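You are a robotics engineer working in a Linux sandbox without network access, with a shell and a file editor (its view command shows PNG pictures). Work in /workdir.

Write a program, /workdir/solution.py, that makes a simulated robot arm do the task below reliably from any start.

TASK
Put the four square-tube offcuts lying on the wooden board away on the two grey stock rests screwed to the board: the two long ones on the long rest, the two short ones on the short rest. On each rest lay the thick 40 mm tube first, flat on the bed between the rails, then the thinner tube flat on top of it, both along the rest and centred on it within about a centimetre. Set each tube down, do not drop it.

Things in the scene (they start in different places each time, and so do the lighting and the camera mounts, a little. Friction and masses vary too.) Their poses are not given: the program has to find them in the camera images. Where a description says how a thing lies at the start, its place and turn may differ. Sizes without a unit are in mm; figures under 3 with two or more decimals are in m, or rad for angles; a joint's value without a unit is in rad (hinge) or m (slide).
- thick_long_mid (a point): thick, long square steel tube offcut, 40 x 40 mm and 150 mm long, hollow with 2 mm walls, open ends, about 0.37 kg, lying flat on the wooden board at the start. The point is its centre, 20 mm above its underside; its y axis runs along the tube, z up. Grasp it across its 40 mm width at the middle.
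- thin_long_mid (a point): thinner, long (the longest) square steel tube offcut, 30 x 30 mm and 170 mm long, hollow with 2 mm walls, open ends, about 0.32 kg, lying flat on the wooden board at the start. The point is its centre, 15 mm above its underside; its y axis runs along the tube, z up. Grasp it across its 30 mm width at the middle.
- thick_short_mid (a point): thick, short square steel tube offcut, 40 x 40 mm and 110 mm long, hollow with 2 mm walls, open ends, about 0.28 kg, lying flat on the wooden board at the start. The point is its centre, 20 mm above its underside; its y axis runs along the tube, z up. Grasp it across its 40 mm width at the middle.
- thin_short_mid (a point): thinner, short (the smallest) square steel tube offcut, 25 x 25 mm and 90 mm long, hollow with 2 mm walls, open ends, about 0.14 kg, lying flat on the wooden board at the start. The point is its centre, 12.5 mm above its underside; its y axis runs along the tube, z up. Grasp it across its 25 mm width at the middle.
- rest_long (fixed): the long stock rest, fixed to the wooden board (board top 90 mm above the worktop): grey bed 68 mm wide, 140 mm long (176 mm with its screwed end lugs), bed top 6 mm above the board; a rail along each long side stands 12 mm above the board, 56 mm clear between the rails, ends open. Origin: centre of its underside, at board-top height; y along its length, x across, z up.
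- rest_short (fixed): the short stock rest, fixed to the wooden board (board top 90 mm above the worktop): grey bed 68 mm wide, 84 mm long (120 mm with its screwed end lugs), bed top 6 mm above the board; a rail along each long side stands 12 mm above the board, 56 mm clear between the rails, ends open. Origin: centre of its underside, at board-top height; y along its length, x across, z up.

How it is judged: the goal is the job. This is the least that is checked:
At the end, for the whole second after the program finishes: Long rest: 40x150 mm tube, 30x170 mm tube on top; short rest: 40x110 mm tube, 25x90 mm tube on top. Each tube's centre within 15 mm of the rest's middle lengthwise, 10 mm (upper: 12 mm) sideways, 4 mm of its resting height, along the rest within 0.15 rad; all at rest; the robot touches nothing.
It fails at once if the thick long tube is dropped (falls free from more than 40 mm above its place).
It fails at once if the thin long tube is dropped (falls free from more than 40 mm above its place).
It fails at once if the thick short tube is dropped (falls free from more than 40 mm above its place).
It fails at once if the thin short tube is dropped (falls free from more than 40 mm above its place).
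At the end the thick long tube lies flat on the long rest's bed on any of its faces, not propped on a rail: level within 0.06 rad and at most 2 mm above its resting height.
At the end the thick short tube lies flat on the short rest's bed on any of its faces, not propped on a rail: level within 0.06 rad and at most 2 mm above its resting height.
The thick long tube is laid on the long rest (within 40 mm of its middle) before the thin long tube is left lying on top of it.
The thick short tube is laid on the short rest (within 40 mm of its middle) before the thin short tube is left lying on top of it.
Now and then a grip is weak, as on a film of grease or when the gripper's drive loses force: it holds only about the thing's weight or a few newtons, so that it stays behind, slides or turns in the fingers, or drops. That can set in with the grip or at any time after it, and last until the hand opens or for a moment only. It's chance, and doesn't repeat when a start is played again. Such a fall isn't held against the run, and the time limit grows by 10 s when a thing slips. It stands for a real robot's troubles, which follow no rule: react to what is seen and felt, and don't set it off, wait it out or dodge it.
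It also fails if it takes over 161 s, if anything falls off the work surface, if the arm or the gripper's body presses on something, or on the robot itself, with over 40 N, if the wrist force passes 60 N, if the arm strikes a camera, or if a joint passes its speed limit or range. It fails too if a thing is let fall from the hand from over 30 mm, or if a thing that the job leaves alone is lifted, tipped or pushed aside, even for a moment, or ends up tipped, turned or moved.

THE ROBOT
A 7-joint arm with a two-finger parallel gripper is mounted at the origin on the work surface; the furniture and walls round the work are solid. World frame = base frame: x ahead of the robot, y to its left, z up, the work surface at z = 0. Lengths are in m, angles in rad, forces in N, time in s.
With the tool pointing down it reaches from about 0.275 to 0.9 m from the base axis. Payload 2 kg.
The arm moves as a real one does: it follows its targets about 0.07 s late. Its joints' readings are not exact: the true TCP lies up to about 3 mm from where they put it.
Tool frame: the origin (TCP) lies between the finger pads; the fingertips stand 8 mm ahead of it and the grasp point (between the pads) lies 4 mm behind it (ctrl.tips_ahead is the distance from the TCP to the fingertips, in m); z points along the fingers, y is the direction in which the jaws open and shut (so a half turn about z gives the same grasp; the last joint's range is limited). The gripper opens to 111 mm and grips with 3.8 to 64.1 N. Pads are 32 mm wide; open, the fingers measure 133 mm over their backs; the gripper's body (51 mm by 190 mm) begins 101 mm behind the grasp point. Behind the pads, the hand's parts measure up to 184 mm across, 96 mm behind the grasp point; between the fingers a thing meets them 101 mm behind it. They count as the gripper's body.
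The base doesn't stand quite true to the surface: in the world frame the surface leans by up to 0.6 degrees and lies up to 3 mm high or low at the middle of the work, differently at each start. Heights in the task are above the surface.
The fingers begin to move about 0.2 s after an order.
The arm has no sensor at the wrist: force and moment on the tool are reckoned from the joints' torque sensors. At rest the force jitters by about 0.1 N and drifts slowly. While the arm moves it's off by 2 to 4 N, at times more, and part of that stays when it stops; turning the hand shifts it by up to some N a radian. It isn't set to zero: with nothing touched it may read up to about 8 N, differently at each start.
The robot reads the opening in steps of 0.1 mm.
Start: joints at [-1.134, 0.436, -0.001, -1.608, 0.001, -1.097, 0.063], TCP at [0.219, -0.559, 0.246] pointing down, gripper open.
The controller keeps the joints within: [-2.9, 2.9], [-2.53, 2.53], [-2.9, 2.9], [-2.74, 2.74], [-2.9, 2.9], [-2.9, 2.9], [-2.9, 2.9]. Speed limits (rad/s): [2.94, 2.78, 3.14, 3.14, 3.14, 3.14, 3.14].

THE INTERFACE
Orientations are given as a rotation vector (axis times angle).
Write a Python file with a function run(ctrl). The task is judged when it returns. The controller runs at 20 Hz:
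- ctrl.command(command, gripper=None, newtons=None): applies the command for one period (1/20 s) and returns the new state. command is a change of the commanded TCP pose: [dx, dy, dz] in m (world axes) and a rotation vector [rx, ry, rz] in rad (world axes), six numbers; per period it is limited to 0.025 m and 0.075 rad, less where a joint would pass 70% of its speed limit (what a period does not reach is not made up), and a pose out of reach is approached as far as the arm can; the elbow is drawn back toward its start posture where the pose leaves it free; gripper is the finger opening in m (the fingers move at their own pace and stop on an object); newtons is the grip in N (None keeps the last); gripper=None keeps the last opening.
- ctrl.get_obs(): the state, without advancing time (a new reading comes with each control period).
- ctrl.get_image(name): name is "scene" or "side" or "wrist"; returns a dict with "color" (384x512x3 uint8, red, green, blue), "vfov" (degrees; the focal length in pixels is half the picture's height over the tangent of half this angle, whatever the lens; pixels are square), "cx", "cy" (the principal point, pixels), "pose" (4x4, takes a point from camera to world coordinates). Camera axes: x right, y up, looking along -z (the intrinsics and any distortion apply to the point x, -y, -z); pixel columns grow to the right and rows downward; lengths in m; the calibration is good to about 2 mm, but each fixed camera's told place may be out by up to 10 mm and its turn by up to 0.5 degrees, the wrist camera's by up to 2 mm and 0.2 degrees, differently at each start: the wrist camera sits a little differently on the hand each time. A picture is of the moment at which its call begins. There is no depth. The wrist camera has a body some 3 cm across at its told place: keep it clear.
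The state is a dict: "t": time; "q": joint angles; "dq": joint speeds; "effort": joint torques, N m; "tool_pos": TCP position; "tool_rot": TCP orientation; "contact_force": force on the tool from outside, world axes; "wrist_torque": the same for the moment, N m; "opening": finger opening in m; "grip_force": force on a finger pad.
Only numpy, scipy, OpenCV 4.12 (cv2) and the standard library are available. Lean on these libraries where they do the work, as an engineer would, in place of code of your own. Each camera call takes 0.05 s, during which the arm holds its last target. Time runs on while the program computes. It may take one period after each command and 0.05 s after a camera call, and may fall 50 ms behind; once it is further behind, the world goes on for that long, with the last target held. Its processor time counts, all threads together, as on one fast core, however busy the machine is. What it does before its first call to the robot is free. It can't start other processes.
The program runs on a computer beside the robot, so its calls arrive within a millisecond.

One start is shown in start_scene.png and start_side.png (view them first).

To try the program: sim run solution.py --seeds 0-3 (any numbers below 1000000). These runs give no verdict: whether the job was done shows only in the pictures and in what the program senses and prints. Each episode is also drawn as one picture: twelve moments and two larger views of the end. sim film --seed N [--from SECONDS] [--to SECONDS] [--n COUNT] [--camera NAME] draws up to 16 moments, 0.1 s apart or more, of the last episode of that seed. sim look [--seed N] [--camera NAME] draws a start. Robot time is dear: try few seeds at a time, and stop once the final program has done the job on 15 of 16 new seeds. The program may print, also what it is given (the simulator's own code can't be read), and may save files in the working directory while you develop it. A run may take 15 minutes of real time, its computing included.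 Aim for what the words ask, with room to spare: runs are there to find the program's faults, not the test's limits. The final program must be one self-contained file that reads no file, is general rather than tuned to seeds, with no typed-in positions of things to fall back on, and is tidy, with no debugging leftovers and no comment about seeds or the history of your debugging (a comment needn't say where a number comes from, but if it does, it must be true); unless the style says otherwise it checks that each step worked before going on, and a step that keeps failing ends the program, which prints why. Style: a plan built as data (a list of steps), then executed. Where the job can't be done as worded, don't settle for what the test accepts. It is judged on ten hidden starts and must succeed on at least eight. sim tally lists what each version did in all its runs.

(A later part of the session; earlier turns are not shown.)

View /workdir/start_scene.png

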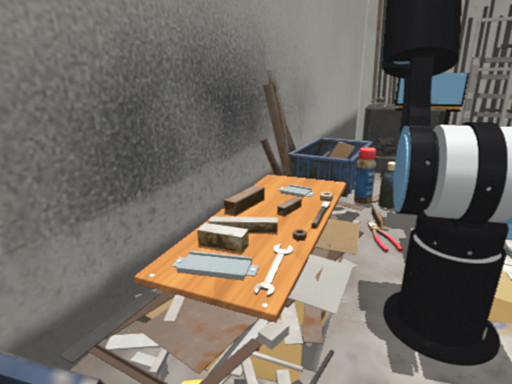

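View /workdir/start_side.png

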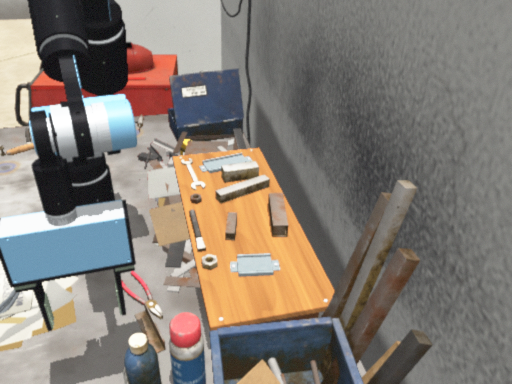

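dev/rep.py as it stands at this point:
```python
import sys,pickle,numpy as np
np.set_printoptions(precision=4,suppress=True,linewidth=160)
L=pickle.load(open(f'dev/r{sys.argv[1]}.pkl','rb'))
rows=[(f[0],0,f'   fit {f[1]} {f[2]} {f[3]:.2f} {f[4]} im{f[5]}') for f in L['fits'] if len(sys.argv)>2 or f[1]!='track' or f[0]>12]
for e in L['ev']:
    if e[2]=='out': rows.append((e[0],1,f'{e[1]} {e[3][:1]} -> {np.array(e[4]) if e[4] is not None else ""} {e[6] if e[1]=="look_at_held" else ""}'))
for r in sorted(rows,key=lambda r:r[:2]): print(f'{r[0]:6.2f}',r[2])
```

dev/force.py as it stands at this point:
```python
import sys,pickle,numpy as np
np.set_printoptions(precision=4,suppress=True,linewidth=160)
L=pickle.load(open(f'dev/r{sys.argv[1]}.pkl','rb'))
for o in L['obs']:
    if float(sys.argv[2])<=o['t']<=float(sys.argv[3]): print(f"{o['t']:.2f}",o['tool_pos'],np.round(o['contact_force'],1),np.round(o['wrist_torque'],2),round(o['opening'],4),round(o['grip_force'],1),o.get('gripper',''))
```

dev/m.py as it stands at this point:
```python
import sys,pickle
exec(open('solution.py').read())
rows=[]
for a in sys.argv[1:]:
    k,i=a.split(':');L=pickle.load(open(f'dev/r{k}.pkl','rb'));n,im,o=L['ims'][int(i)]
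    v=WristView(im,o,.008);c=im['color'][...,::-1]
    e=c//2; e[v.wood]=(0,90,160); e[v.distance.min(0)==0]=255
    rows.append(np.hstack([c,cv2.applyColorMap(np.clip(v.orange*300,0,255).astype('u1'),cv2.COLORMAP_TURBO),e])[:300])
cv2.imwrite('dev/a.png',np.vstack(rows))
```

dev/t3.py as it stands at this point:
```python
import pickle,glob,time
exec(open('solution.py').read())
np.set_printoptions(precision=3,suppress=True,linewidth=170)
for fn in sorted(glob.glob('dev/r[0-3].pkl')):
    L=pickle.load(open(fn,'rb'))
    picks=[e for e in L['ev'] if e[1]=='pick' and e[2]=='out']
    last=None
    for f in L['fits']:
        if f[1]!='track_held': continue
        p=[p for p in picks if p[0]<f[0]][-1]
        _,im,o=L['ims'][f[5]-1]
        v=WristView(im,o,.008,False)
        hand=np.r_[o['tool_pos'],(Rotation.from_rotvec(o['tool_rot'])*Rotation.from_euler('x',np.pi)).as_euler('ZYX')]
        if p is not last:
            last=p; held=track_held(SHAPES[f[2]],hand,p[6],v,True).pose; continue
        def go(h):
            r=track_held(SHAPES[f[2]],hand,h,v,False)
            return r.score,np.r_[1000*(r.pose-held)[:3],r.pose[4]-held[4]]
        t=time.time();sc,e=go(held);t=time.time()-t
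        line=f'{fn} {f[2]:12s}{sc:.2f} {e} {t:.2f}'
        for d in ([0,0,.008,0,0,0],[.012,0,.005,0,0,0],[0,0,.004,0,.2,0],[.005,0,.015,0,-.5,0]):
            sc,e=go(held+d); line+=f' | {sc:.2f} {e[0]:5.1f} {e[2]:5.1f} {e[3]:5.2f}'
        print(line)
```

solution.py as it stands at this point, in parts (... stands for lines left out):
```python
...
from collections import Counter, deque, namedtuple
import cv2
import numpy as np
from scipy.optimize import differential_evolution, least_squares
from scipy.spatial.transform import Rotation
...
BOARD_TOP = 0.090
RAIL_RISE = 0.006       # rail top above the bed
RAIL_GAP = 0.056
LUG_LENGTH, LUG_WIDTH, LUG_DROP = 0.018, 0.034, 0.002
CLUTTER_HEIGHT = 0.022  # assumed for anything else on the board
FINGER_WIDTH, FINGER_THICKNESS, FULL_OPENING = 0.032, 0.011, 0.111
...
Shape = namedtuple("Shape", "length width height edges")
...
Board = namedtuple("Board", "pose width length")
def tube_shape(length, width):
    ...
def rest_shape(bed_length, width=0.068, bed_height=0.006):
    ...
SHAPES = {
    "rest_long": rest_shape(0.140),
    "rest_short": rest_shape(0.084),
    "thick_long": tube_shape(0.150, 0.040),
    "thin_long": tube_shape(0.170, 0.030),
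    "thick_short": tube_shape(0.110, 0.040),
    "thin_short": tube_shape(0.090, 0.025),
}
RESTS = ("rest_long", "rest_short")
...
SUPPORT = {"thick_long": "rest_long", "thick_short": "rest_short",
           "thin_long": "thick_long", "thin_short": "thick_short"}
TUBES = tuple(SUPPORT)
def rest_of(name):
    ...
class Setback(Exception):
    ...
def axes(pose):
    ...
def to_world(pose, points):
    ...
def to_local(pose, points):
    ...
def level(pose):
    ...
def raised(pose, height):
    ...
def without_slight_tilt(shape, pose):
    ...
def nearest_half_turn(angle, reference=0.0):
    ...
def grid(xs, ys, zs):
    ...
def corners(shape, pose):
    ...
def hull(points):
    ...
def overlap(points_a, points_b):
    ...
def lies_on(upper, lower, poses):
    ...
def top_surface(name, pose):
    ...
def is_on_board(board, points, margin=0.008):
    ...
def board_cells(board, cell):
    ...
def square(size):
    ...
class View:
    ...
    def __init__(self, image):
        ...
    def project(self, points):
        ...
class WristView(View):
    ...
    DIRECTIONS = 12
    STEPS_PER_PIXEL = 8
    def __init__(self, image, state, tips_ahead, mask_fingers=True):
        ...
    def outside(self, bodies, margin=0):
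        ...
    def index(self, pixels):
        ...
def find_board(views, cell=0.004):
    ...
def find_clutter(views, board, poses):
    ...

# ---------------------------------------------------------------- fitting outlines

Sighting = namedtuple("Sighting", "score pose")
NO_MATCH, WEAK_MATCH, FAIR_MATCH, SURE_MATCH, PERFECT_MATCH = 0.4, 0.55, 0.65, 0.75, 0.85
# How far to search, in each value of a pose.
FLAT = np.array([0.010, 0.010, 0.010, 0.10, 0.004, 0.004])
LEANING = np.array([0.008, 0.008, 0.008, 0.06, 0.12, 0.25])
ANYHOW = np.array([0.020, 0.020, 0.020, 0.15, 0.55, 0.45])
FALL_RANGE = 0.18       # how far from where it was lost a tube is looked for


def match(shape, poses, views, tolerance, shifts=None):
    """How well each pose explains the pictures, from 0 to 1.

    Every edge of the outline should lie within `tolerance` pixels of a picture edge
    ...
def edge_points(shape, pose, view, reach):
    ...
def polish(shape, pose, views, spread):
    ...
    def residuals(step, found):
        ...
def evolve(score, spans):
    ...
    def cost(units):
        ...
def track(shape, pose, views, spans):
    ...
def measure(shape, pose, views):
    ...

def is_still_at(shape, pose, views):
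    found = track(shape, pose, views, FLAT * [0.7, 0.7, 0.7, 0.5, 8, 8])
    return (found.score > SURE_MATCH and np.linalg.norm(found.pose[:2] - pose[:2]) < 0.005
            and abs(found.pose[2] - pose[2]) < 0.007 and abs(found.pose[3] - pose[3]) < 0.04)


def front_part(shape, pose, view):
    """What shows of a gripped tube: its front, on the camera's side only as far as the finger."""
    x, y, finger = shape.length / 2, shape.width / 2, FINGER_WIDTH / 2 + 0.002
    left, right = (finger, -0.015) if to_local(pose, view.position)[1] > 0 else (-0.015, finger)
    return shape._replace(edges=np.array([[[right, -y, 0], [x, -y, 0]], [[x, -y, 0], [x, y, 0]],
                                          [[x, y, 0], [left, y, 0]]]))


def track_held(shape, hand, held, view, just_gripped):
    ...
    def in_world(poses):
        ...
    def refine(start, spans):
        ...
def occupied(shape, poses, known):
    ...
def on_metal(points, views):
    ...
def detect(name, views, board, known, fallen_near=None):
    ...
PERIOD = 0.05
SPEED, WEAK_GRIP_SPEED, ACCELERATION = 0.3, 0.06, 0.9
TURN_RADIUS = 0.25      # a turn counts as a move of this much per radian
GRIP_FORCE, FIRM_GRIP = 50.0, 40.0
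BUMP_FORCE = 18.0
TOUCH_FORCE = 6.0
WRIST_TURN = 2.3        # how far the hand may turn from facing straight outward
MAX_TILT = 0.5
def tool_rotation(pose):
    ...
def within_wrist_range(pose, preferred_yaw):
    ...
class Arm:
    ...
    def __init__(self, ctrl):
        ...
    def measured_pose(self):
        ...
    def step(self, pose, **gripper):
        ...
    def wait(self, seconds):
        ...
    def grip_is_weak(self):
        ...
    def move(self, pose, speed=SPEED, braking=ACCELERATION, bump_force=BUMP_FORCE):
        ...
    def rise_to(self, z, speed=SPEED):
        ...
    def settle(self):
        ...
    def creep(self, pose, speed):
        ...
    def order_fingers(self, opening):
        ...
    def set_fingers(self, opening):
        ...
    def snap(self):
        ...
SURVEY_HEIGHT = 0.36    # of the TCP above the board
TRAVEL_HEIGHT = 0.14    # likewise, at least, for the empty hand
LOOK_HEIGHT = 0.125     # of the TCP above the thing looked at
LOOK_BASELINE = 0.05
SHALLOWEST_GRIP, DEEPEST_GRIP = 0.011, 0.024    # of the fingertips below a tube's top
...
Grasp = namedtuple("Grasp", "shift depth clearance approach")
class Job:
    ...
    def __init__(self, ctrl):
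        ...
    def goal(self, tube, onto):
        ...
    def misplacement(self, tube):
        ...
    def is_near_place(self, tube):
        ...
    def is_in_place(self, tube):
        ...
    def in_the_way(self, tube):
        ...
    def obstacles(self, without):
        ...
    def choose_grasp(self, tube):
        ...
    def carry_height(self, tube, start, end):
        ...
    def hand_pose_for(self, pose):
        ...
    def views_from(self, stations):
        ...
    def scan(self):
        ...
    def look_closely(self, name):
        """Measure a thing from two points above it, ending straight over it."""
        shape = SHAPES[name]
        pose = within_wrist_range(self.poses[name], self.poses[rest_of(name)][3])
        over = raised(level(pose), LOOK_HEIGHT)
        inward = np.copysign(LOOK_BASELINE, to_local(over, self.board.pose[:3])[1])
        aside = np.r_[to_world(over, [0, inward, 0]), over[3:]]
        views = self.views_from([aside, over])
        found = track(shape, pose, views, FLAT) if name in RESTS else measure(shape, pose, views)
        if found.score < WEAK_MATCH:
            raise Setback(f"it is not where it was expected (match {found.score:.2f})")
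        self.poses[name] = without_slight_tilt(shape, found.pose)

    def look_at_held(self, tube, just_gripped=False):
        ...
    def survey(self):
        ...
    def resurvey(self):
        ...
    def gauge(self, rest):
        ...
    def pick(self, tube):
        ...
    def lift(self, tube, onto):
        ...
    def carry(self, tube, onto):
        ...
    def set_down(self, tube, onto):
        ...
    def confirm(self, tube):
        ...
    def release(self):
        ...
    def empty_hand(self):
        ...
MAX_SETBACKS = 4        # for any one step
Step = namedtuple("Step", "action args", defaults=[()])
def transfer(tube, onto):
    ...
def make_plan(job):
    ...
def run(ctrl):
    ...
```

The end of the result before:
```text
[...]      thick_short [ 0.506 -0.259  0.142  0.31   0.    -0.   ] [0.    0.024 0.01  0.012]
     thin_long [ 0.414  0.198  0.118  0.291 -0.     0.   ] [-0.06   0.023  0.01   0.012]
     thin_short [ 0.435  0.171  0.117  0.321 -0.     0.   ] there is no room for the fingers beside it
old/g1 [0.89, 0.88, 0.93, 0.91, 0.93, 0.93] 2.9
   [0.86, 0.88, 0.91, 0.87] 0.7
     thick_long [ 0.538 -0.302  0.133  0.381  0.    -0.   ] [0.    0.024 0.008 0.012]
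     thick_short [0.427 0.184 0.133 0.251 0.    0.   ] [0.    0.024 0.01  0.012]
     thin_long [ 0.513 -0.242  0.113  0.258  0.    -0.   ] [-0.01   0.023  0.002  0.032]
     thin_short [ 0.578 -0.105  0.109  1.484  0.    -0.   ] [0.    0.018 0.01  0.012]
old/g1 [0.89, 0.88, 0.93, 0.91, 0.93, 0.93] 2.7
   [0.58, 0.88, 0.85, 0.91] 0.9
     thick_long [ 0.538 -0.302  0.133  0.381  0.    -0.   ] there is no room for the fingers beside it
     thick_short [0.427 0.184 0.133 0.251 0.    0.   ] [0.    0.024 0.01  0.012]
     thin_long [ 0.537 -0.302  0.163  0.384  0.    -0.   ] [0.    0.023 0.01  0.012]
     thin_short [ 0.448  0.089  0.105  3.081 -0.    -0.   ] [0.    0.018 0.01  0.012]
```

```bash
cd /workdir; python3 - <<'E'
s=open('solution.py').read()
def rep(a,b):
    global s
    assert s.count(a)==1,a
    s=s.replace(a,b)
i=s.index("    return (found.score > SURE_MATCH and np");j=s.index("def front_part")
s=s[:i]+'''    return found.score > SURE_MATCH and np.all(np.abs(found.pose - pose) < UNMOVED)


'''+s[j:]
rep("FLAT * [0.7, 0.7, 0.7, 0.5, 8, 8])","NEARBY)")
rep("LEANING = np","NEARBY = np.array([0.007, 0.007, 0.007, 0.05, 0.03, 0.03])\nLEANING = np")
rep("FALL_RANGE = 0.18 ","UNMOVED = np.array([0.0045, 0.0045, 0.007, 0.04, 0.1, 0.1])     # between two sightings\nFALL_RANGE = 0.18 ")
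rep('''        if found.score < WEAK_MATCH:
            raise Setback(f"it is not where''','''        if found.score < FAIR_MATCH:
            raise Setback(f"it is not where''')
open('solution.py','w').write(s)
E
cat solution.py dev/wrap.py > devrun.py; cat solution.py dev/wrap.py dev/fault.py > devfault.py; sim run devfault.py --seeds 106,109,123 | grep -v picture; for k in 0 1 2; do mv dev/r$k.pkl dev/old/h$k.pkl; done;  sim run devrun.py --seeds 200-205 | grep -v picture
```

```text
seed 106: ran (129.81 s, 9.31 s of it while the program computed)
  peaks (forces smoothed over 0.04 s; joint_speed as a share of its limit): {'wrist_N': 28.56, 'joint_speed': 0.54}
  printed:
       [will drop thick_long 0.106 m before its place]
     19.4 s  carry(thick_long, rest_long) failed: the tube slipped out of the fingers
     33.1 s  lift(thick_long, rest_long) failed: it shifted 46 mm in the fingers
     59.3 s  thick_long is on rest_long: -1.9 mm along, +0.5 mm across, -1.8 mm up, turned -0.000 rad
     78.5 s  thick_short is on rest_short: +0.9 mm along, +1.0 mm across, +2.1 mm up, turned -0.001 rad
     94.5 s  thin_long is on thick_long: -0.1 mm along, +0.6 mm across, +2.8 mm up, turned +0.003 rad
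       [will drop thin_short 0.06 m before its place]
    103.6 s  carry(thin_short, thick_short) failed: the tube slipped out of the fingers
    115.0 s  thick_short is on rest_short: +2.2 mm along, +0.7 mm across, +3.4 mm up, turned -0.008 rad
    128.3 s  thin_short is on thick_short: +1.5 mm along, +1.3 mm across, -0.2 mm up, turned +0.000 rad
    128.3 s  all four tubes are stowed
    log 2
seed 109: ran (103.62 s, 7.67 s of it while the program computed)
  peaks (forces smoothed over 0.04 s; joint_speed as a share of its limit): {'wrist_N': 15.58, 'joint_speed': 0.4}
  printed:
       [will drop thick_long 0.164 m before its place]
     18.7 s  carry(thick_long, rest_long) failed: the tube slipped out of the fingers
     41.0 s  thick_long is on rest_long: -0.4 mm along, -0.1 mm across, +0.3 mm up, turned -0.003 rad
     57.8 s  thick_short is on rest_short: +0.6 mm along, +0.4 mm across, +2.0 mm up, turned -0.004 rad
       [will drop thin_long 0.194 m before its place]
     66.6 s  carry(thin_long, thick_long) failed: the tube slipped out of the fingers
     87.1 s  thin_long is on thick_long: -0.1 mm along, -0.1 mm across, +2.5 mm up, turned -0.002 rad
    102.1 s  thin_short is on thick_short: +0.9 mm along, +0.3 mm across, +4.2 mm up, turned -0.002 rad
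    102.1 s  all four tubes are stowed
    log 0
seed 123: ran (102.79 s, 7.04 s of it while the program computed)
  peaks (forces smoothed over 0.04 s; joint_speed as a share of its limit): {'wrist_N': 18.24, 'joint_speed': 0.25}
  printed:
       [will drop thick_long 0.192 m before its place]
     19.4 s  carry(thick_long, rest_long) failed: the tube slipped out of the fingers
     39.3 s  thick_long is on rest_long: -0.4 mm along, +0.2 mm across, +0.8 mm up, turned +0.002 rad
       [will drop thick_short 0.061 m before its place]
     52.4 s  carry(thick_short, rest_short) failed: the tube slipped out of the fingers
     72.9 s  thick_short is on rest_short: +1.1 mm along, +0.7 mm across, +0.2 mm up, turned +0.002 rad
     87.4 s  thin_long is on thick_long: -0.1 mm along, +0.3 mm across, +2.2 mm up, turned +0.002 rad
    101.3 s  thin_short is on thick_short: +0.8 mm along, +0.2 mm across, +1.4 mm up, turned +0.004 rad
    101.3 s  all four tubes are stowed
    log 1
3 run
seed 200: ran (77.28 s, 4.68 s of it while the program computed)
  peaks (forces smoothed over 0.04 s; joint_speed as a share of its limit): {'wrist_N': 16.55, 'joint_speed': 0.31}
  printed:
     26.6 s  thick_long is on rest_long: +0.9 mm along, +0.6 mm across, +0.9 mm up, turned +0.005 rad
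     46.7 s  thick_short is on rest_short: -0.5 mm along, -0.5 mm across, +2.1 mm up, turned +0.007 rad
     61.6 s  thin_long is on thick_long: +1.0 mm along, +0.5 mm across, +2.0 mm up, turned +0.002 rad
     75.7 s  thin_short is on thick_short: -0.3 mm along, -0.4 mm across, +4.2 mm up, turned +0.006 rad
     75.7 s  all four tubes are stowed
    log 3
seed 201: ran (77.92 s, 3.82 s of it while the program computed)
  peaks (forces smoothed over 0.04 s; joint_speed as a share of its limit): {'wrist_N': 19.39, 'joint_speed': 0.27}
  printed:
     26.8 s  thick_long is on rest_long: +0.9 mm along, -1.1 mm across, +1.9 mm up, turned -0.003 rad
     47.0 s  thick_short is on rest_short: -1.1 mm along, -0.9 mm across, +2.9 mm up, turned +0.003 rad
     61.9 s  thin_long is on thick_long: +0.5 mm along, -0.4 mm across, +5.8 mm up, turned -0.002 rad
     76.4 s  thin_short is on thick_short: -0.3 mm along, -1.2 mm across, +5.5 mm up, turned -0.000 rad
     76.4 s  all four tubes are stowed
    log 1
seed 202: ran (80.34 s, 4.74 s of it while the program computed)
  peaks (forces smoothed over 0.04 s; joint_speed as a share of its limit): {'wrist_N': 17.33, 'joint_speed': 0.29}
  printed:
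     28.4 s  thick_long is on rest_long: +0.7 mm along, -0.2 mm across, +1.0 mm up, turned +0.001 rad
     48.8 s  thick_short is on rest_short: -1.1 mm along, -0.7 mm across, +1.8 mm up, turned +0.002 rad
     64.4 s  thin_long is on thick_long: +0.8 mm along, +0.2 mm across, +2.4 mm up, turned -0.003 rad
     78.8 s  thin_short is on thick_short: -0.8 mm along, -0.7 mm across, +4.3 mm up, turned +0.002 rad
     78.8 s  all four tubes are stowed
    log 0
seed 203: ran (76.04 s, 4.19 s of it while the program computed)
  peaks (forces smoothed over 0.04 s; joint_speed as a share of its limit): {'wrist_N': 16.07, 'joint_speed': 0.43}
  printed:
     26.4 s  thick_long is on rest_long: +0.8 mm along, +0.4 mm across, +1.3 mm up, turned -0.002 rad
     44.4 s  thick_short is on rest_short: -0.3 mm along, +0.3 mm across, +1.7 mm up, turned -0.002 rad
     59.8 s  thin_long is on thick_long: +1.3 mm along, +0.6 mm across, +1.6 mm up, turned +0.000 rad
     74.5 s  thin_short is on thick_short: +0.2 mm along, -0.6 mm across, +5.0 mm up, turned +0.004 rad
     74.5 s  all four tubes are stowed
    log 2
seed 204: ran (89.96 s, 5.91 s of it while the program computed)
  peaks (forces smoothed over 0.04 s; joint_speed as a share of its limit): {'wrist_N': 16.96, 'joint_speed': 0.52}
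  printed:
     27.3 s  thick_long is on rest_long: +0.4 mm along, +0.6 mm across, +0.8 mm up, turned +0.001 rad
     45.3 s  thick_short is on rest_short: -0.4 mm along, -0.1 mm across, +1.7 mm up, turned -0.001 rad
     60.9 s  thin_long is on thick_long: +0.6 mm along, +1.1 mm across, +2.6 mm up, turned -0.001 rad
     67.2 s  lift(thin_short, thick_short) failed: the tube slipped out of the fingers
     88.4 s  thin_short is on thick_short: -0.8 mm along, -0.4 mm across, +2.5 mm up, turned +0.008 rad
     88.4 s  all four tubes are stowed
    log 5
seed 205: ran (76.72 s, 4.52 s of it while the program computed)
  peaks (forces smoothed over 0.04 s; joint_speed as a share of its limit): {'wrist_N': 19.47, 'joint_speed': 0.27}
  printed:
     26.9 s  thick_long is on rest_long: +1.0 mm along, +0.0 mm across, +1.2 mm up, turned -0.002 rad
     46.2 s  thick_short is on rest_short: -0.6 mm along, -0.7 mm across, +1.6 mm up, turned +0.001 rad
     60.6 s  thin_long is on thick_long: +0.9 mm along, +0.3 mm across, +0.9 mm up, turned -0.000 rad
     75.2 s  thin_short is on thick_short: +0.2 mm along, -1.4 mm across, +5.9 mm up, turned -0.003 rad
     75.2 s  all four tubes are stowed
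    log 4
6 run
```

```bash
cd /workdir; cp dev/old/h2.pkl dev/r9.pkl; python3 dev/rep.py 9 | awk '$1>19 && $1<60' | grep -vE "track .* 0\.[0-5]" | cut -c1-150|head -50; python3 dev/force.py 9 31.7 33.2; python3 dev/force.py 5 66.3 67.3; cat > dev/t7.py <<'E'
import pickle,glob,sys
import numpy as np
np.set_printoptions(precision=1,suppress=True,linewidth=170)
A={};exec(open('solution.py').read(),A);B={};exec(open('dev/prev.py').read(),B)
for k in (1,2,4):
    L=pickle.load(open(f'dev/r{k}.pkl','rb'));done=set()
    for f in L['fits']:
        if f[1]!='track' or f[5] in done: continue
        ims=L['ims'][f[5]-2:f[5]]
        if ims[1][2]['tool_pos'][2]>.4: continue
        done.add(f[5]);z=[]
        for M in (A,B):
            V=[M['WristView'](i[1],i[2],.008) for i in ims];sh=M['SHAPES'][f[2]]
            z+=[M['track'](sh,f[4],v,M['FLAT']).pose[2] for v in (V,V[:1],V[1:])]
        nxt=[e for e in L['ev'] if e[1]=='set_down' and e[2]=='out' and 0<f[0]-e[0]<3.5]
        t=''
        if nxt:
            o=[o for o in L['obs'] if o['t']<nxt[0][0]-.35][-1];h=[e for e in L['ev'] if e[1]=='pick' and e[2]=='out' and e[0]<f[0]][-1][6]
            t=round(1000*(o['tool_pos'][2]+h[2]),1)
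        print(k,round(f[0]),f'{f[2]:12s}',1000*np.array(z),t, np.abs(ims[1][2]['dq']).max().round(3))
E
OMP_NUM_THREADS=1 python3 dev/t7.py
```

```text
 19.35 empty_hand () ->  
 24.40 resurvey () ->  
 28.31 choose_grasp ('thick_long',) -> [0.0612 0.024  0.01   0.012 ] 
 31.82 creep (array([0.4748, 0.1859, 0.1132, 0.3558, 0.    , 0.    ]),) -> False 
 32.32    fit track_held thick_long 0.61 [-0.0605  0.0001  0.0157 -0.001   0.0005  0.    ] im18
 32.32 look_at_held ('thick_long',) -> 0.0007276600683950691 [-0.0605  0.0001  0.0157 -0.001   0.0005  0.    ]
 32.32 pick ('thick_long',) ->  
 33.07    fit track_held thick_long 0.72 [-0.0575  0.0001 -0.0063 -0.001  -0.2995  0.    ] im19
 33.07 look_at_held ('thick_long',) -> 0.046112013119047 [-0.0575  0.0001 -0.0063 -0.001  -0.2995  0.    ]
 37.58 creep (array([0.4748, 0.1859, 0.09  , 0.3558, 0.    , 0.    ]),) -> True 
 38.08 empty_hand () ->  
 43.48 resurvey () ->  
 47.12 choose_grasp ('thick_long',) -> [0.0087 0.024  0.0017 0.0153] 
 50.66 creep (array([0.4257, 0.1683, 0.1133, 0.3606, 0.    , 0.    ]),) -> False 
 51.06    fit track_held thick_long 0.79 [-0.0065 -0.0004  0.017   0.0031 -0.0004  0.    ] im26
 51.06 look_at_held ('thick_long',) -> 0.0017086489878490607 [-0.0065 -0.0004  0.017   0.0031 -0.0004  0.    ]
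 51.06 pick ('thick_long',) ->  
 51.81    fit track_held thick_long 0.81 [-0.0065 -0.0003  0.0173  0.0031 -0.0004  0.    ] im27
 51.81 look_at_held ('thick_long',) -> 0.00033820635545515573 [-0.0065 -0.0003  0.0173  0.0031 -0.0004  0.    ]
 51.81 lift ('thick_long',) ->  
 53.80    fit track_held thick_long 0.82 [-0.0065 -0.0003  0.0173  0.0031 -0.0004  0.    ] im28
 53.80 look_at_held ('thick_long',) -> 0.0 [-0.0065 -0.0003  0.0173  0.0031 -0.0004  0.    ]
 53.80 carry ('thick_long',) ->  
 55.88 creep (array([0.3816, 0.2668, 0.1251, 0.2963, 0.    , 0.    ]),) -> False 
 56.62 creep (array([0.3816, 0.2668, 0.1121, 0.2963, 0.    , 0.    ]),) -> True 
 57.12 set_down ('thick_long',) ->  
 59.27 confirm ('thick_long',) ->  
31.72 [0.4747 0.1858 0.1172] [-3.4 -4.   1.3] [-0.4   0.4   0.22] 0.06 0.0 
31.77 [0.4747 0.1858 0.1159] [-3.5 -4.3  1.5] [-0.41  0.41  0.22] 0.06 0.0 
31.82 [0.4747 0.1858 0.1147] [-3.4 -3.9  1.1] [-0.37  0.38  0.2 ] 0.06 0.0 
31.87 [0.4747 0.1858 0.1135] [-3.  -3.6  1. ] [-0.37  0.38  0.2 ] 0.06 0.0 0.0
31.92 [0.4745 0.1857 0.1128] [-3.2 -3.5  1.1] [-0.35  0.4   0.15] 0.06 0.0 
31.97 [0.4744 0.1856 0.1126] [-3.2 -3.6  1.3] [-0.37  0.41  0.17] 0.06 0.0 
32.02 [0.4743 0.1856 0.1126] [-3.3 -3.6  1.5] [-0.37  0.4   0.19] 0.06 0.0 
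32.07 [0.4743 0.1856 0.1126] [-3.4 -3.5  1.5] [-0.38  0.42  0.17] 0.0537 0.0 
32.12 [0.4743 0.1856 0.1127] [-3.3 -3.6  1.5] [-0.37  0.41  0.17] 0.0421 0.0 
32.17 [0.4743 0.1856 0.1127] [-2.6 -3.6  1.1] [-0.27  0.31  0.19] 0.0398 49.9 
32.22 [0.4742 0.1856 0.1127] [-2.6 -3.7 -0.1] [-0.34  0.27  0.19] 0.0398 49.9 
32.27 [0.4742 0.1856 0.1127] [-2.7 -3.7 -0.5] [-0.35  0.3   0.2 ] 0.0398 49.9 
32.32 [0.4741 0.1856 0.1127] [-2.9 -3.9 -0.9] [-0.37  0.33  0.22] 0.0398 49.9 
32.42 [0.4742 0.1856 0.1128] [-3.4 -3.9 -2.1] [-0.34  0.34  0.2 ] 0.0398 49.9 
32.47 [0.474  0.1856 0.1137] [-3.  -3.5 -4.4] [-0.23  0.08  0.17] 0.0398 49.9 
32.52 [0.4735 0.1854 0.1165] [-2.9 -3.3 -4.9] [-0.2   0.06  0.15] 0.0398 49.9 
32.57 [0.473  0.1853 0.122 ] [-3.5 -3.5 -5. ] [-0.23  0.09  0.14] 0.0398 49.9 
32.62 [0.4732 0.1855 0.1298] [-3.7 -3.4 -4.4] [-0.21  0.09  0.14] 0.0398 49.9 
32.67 [0.4739 0.1859 0.1384] [-2.9 -3.9 -3.3] [-0.25  0.06  0.23] 0.0398 49.9 
32.72 [0.4746 0.1862 0.1471] [-2.  -3.5 -2.7] [-0.25  0.02  0.24] 0.0398 49.9 
32.77 [0.4749 0.1864 0.1554] [-3.1 -4.4 -3.3] [-0.26  0.04  0.25] 0.0398 49.9 
32.82 [0.4749 0.1865 0.1632] [-3.1 -4.4 -2.7] [-0.33  0.13  0.25] 0.0398 49.9 
32.87 [0.4748 0.1865 0.1706] [-3.9 -3.7 -4. ] [-0.18  0.06  0.14] 0.0398 49.9 
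32.92 [0.475  0.1865 0.1774] [-3.5 -3.5 -2.7] [-0.22  0.08  0.16] 0.0398 49.9 
32.97 [0.4754 0.1866 0.1826] [-3.1 -4.4 -2.1] [-0.27  0.06  0.26] 0.0398 49.9 
33.02 [0.4758 0.1867 0.1853] [-2.6 -4.7 -2.3] [-0.29 -0.01  0.33] 0.0398 49.9 
33.07 [0.4758 0.1867 0.1856] [-2.6 -4.9 -3.9] [-0.31 -0.    0.32] 0.0398 49.9 
66.33 [ 0.4823 -0.141   0.1042] [ 1.1 -0.1 -0.8] [ 0.   -0.23  0.09] 0.045 0.0 
66.38 [ 0.4822 -0.141   0.1041] [ 1.1 -0.1 -0.6] [ 0.03 -0.27  0.08] 0.045 0.0 
66.42 [ 0.4821 -0.141   0.1041] [ 1.  -0.  -0.6] [ 0.04 -0.24  0.08] 0.045 0.0 
66.47 [ 0.4821 -0.141   0.1041] [ 1.  -0.  -0.6] [ 0.05 -0.24  0.09] 0.0387 0.0 
66.53 [ 0.4821 -0.141   0.1041] [ 0.3 -2.4  0.5] [-0.78 -0.25  0.05] 0.0271 2.4 
66.58 [ 0.4821 -0.141   0.1042] [ 1.4 -0.1  0.9] [ 0.08 -0.32  0.09] 0.0248 50.0 
66.62 [ 0.482  -0.141   0.1042] [ 1.3 -0.3 -0.2] [ 0.02 -0.32  0.09] 0.0248 50.0 
66.67 [ 0.482  -0.1409  0.1042] [ 1.2 -0.3 -1.1] [ 0.01 -0.29  0.09] 0.0248 50.0 
66.72 [ 0.482  -0.1409  0.1042] [ 1.  -0.1 -1.6] [ 0.02 -0.26  0.09] 0.0248 50.0 
66.83 [ 0.482  -0.1409  0.1043] [ 0.9 -0.  -1.7] [ 0.06 -0.23  0.08] 0.025 5.9 
66.88 [ 0.4819 -0.1408  0.1052] [ 1.1 -0.2 -2.2] [ 0.04 -0.25  0.08] 0.025 5.4 
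66.92 [ 0.4816 -0.1408  0.1075] [ 0.6 -1.1 -2.4] [-0.12 -0.2   0.08] 0.025 5.4 
66.97 [ 0.4818 -0.1408  0.1108] [ 0.6 -1.2 -2.6] [-0.11 -0.19  0.08] 0.025 5.4 
67.03 [ 0.4823 -0.1408  0.1146] [ 1.  -0.7 -3. ] [ 0.06 -0.26  0.1 ] 0.025 5.4 
67.08 [ 0.4827 -0.1408  0.1183] [ 0.9 -1.3 -2.5] [-0.1  -0.27  0.11] 0.0249 5.4 
67.12 [ 0.4829 -0.1408  0.1218] [ 0.9 -0.6 -2.8] [ 0.11 -0.24  0.09] 0.0249 5.4 
67.17 [ 0.4831 -0.1408  0.1251] [ 0.4  0.7 -0.9] [ 0.28 -0.17  0.06] 0.0165 0.0 
67.22 [ 0.4831 -0.1409  0.1281] [ 0.8 -0.2 -2.7] [ 0.21 -0.24  0.07] 0.0057 0.0 
67.28 [ 0.4831 -0.141   0.1307] [ 1.  -0.8 -3.2] [ 0.11 -0.26  0.08] 0.002 0.0 
1 11 rest_long    [89.  89.1 89.1 89.  88.9 89.1]  0.027
1 13 thick_long   [124.8 125.4 124.5 124.8 125.2 124.5]  0.048
1 27 thick_long   [130.9 131.3 129.6 130.9 131.4 129.6] 129.7 0.029
1 30 rest_short   [92.4 92.5 92.3 92.4 92.6 92.5]  0.072
1 33 thick_short  [124.7 125.1 125.  124.7 125.6 125. ]  0.059
1 47 thick_short  [135.3 134.8 135.5 135.3 134.8 135.5] 133.9 0.019
1 49 thin_long    [116.5 117.3 116.3 116.5 117.2 116.3]  0.044
1 62 thin_long    [164.5 165.3 163.8 164.5 165.3 163.8] 160.9 0.028
1 65 thin_short   [109.5 110.  109.1 109.6 110.  109. ]  0.05
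1 76 thin_short   [163.2 162.6 163.5 163.2 162.6 163.6] 157.7 0.013
2 10 rest_long    [95.8 95.7 96.2 95.8 95.7 96.2]  0.026
2 13 thick_long   [130.4 130.3 130.3 130.3 130.3 130.4]  0.055
2 26 thick_long   [137.4 138.4 137.1 137.1 138.4 137.1] 136.9 0.026
2 30 rest_short   [93.5 93.8 93.6 93.5 93.8 93.5]  0.056
2 32 thick_short  [128.5 128.9 128.2 128.5 128.9 128.2]  0.02
2 44 thick_short  [135.2 135.1 135.5 135.2 135.1 135.5] 134.0 0.015
2 46 thin_long    [120.3 120.2 120.2 120.4 120.3 120.3]  0.023
2 60 thin_long    [167.5 167.  167.3 167.5 167.7 167.3] 168.3 0.025
2 62 thin_short   [113.1 112.8 113.1 113.9 114.1 113.3]  0.023
2 74 thin_short   [163.9 164.  164.4 163.9 162.9 164.4] 158.1 0.016
4 11 rest_long    [95.3 95.1 95.4 95.2 95.2 95.4]  0.027
4 13 thick_long   [129.6 129.8 129.4 129.6 129.9 129.3]  0.033
4 27 thick_long   [136.9 137.6 136.3 136.9 137.6 136.3] 135.4 0.025
4 30 rest_short   [96.  96.5 95.9 96.  96.5 95.8]  0.063
4 33 thick_short  [129.6 130.1 129.7 129.6 129.9 129.7]  0.03
4 46 thick_short  [137.7 137.7 137.9 137.7 137.7 137.7] 135.3 0.013
4 49 thin_long    [121.4 121.6 121.6 121.5 121.3 121.6]  0.036
4 61 thin_long    [166.1 166.8 166.1 166.3 166.8 166.2] 168.2 0.026
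4 64 thin_short   [114.4 114.4 114.4 114.5 114.3 114.2]  0.059
4 75 thin_short   [167.  166.  167.2 167.  168.3 167.2] 160.3 0.016
```

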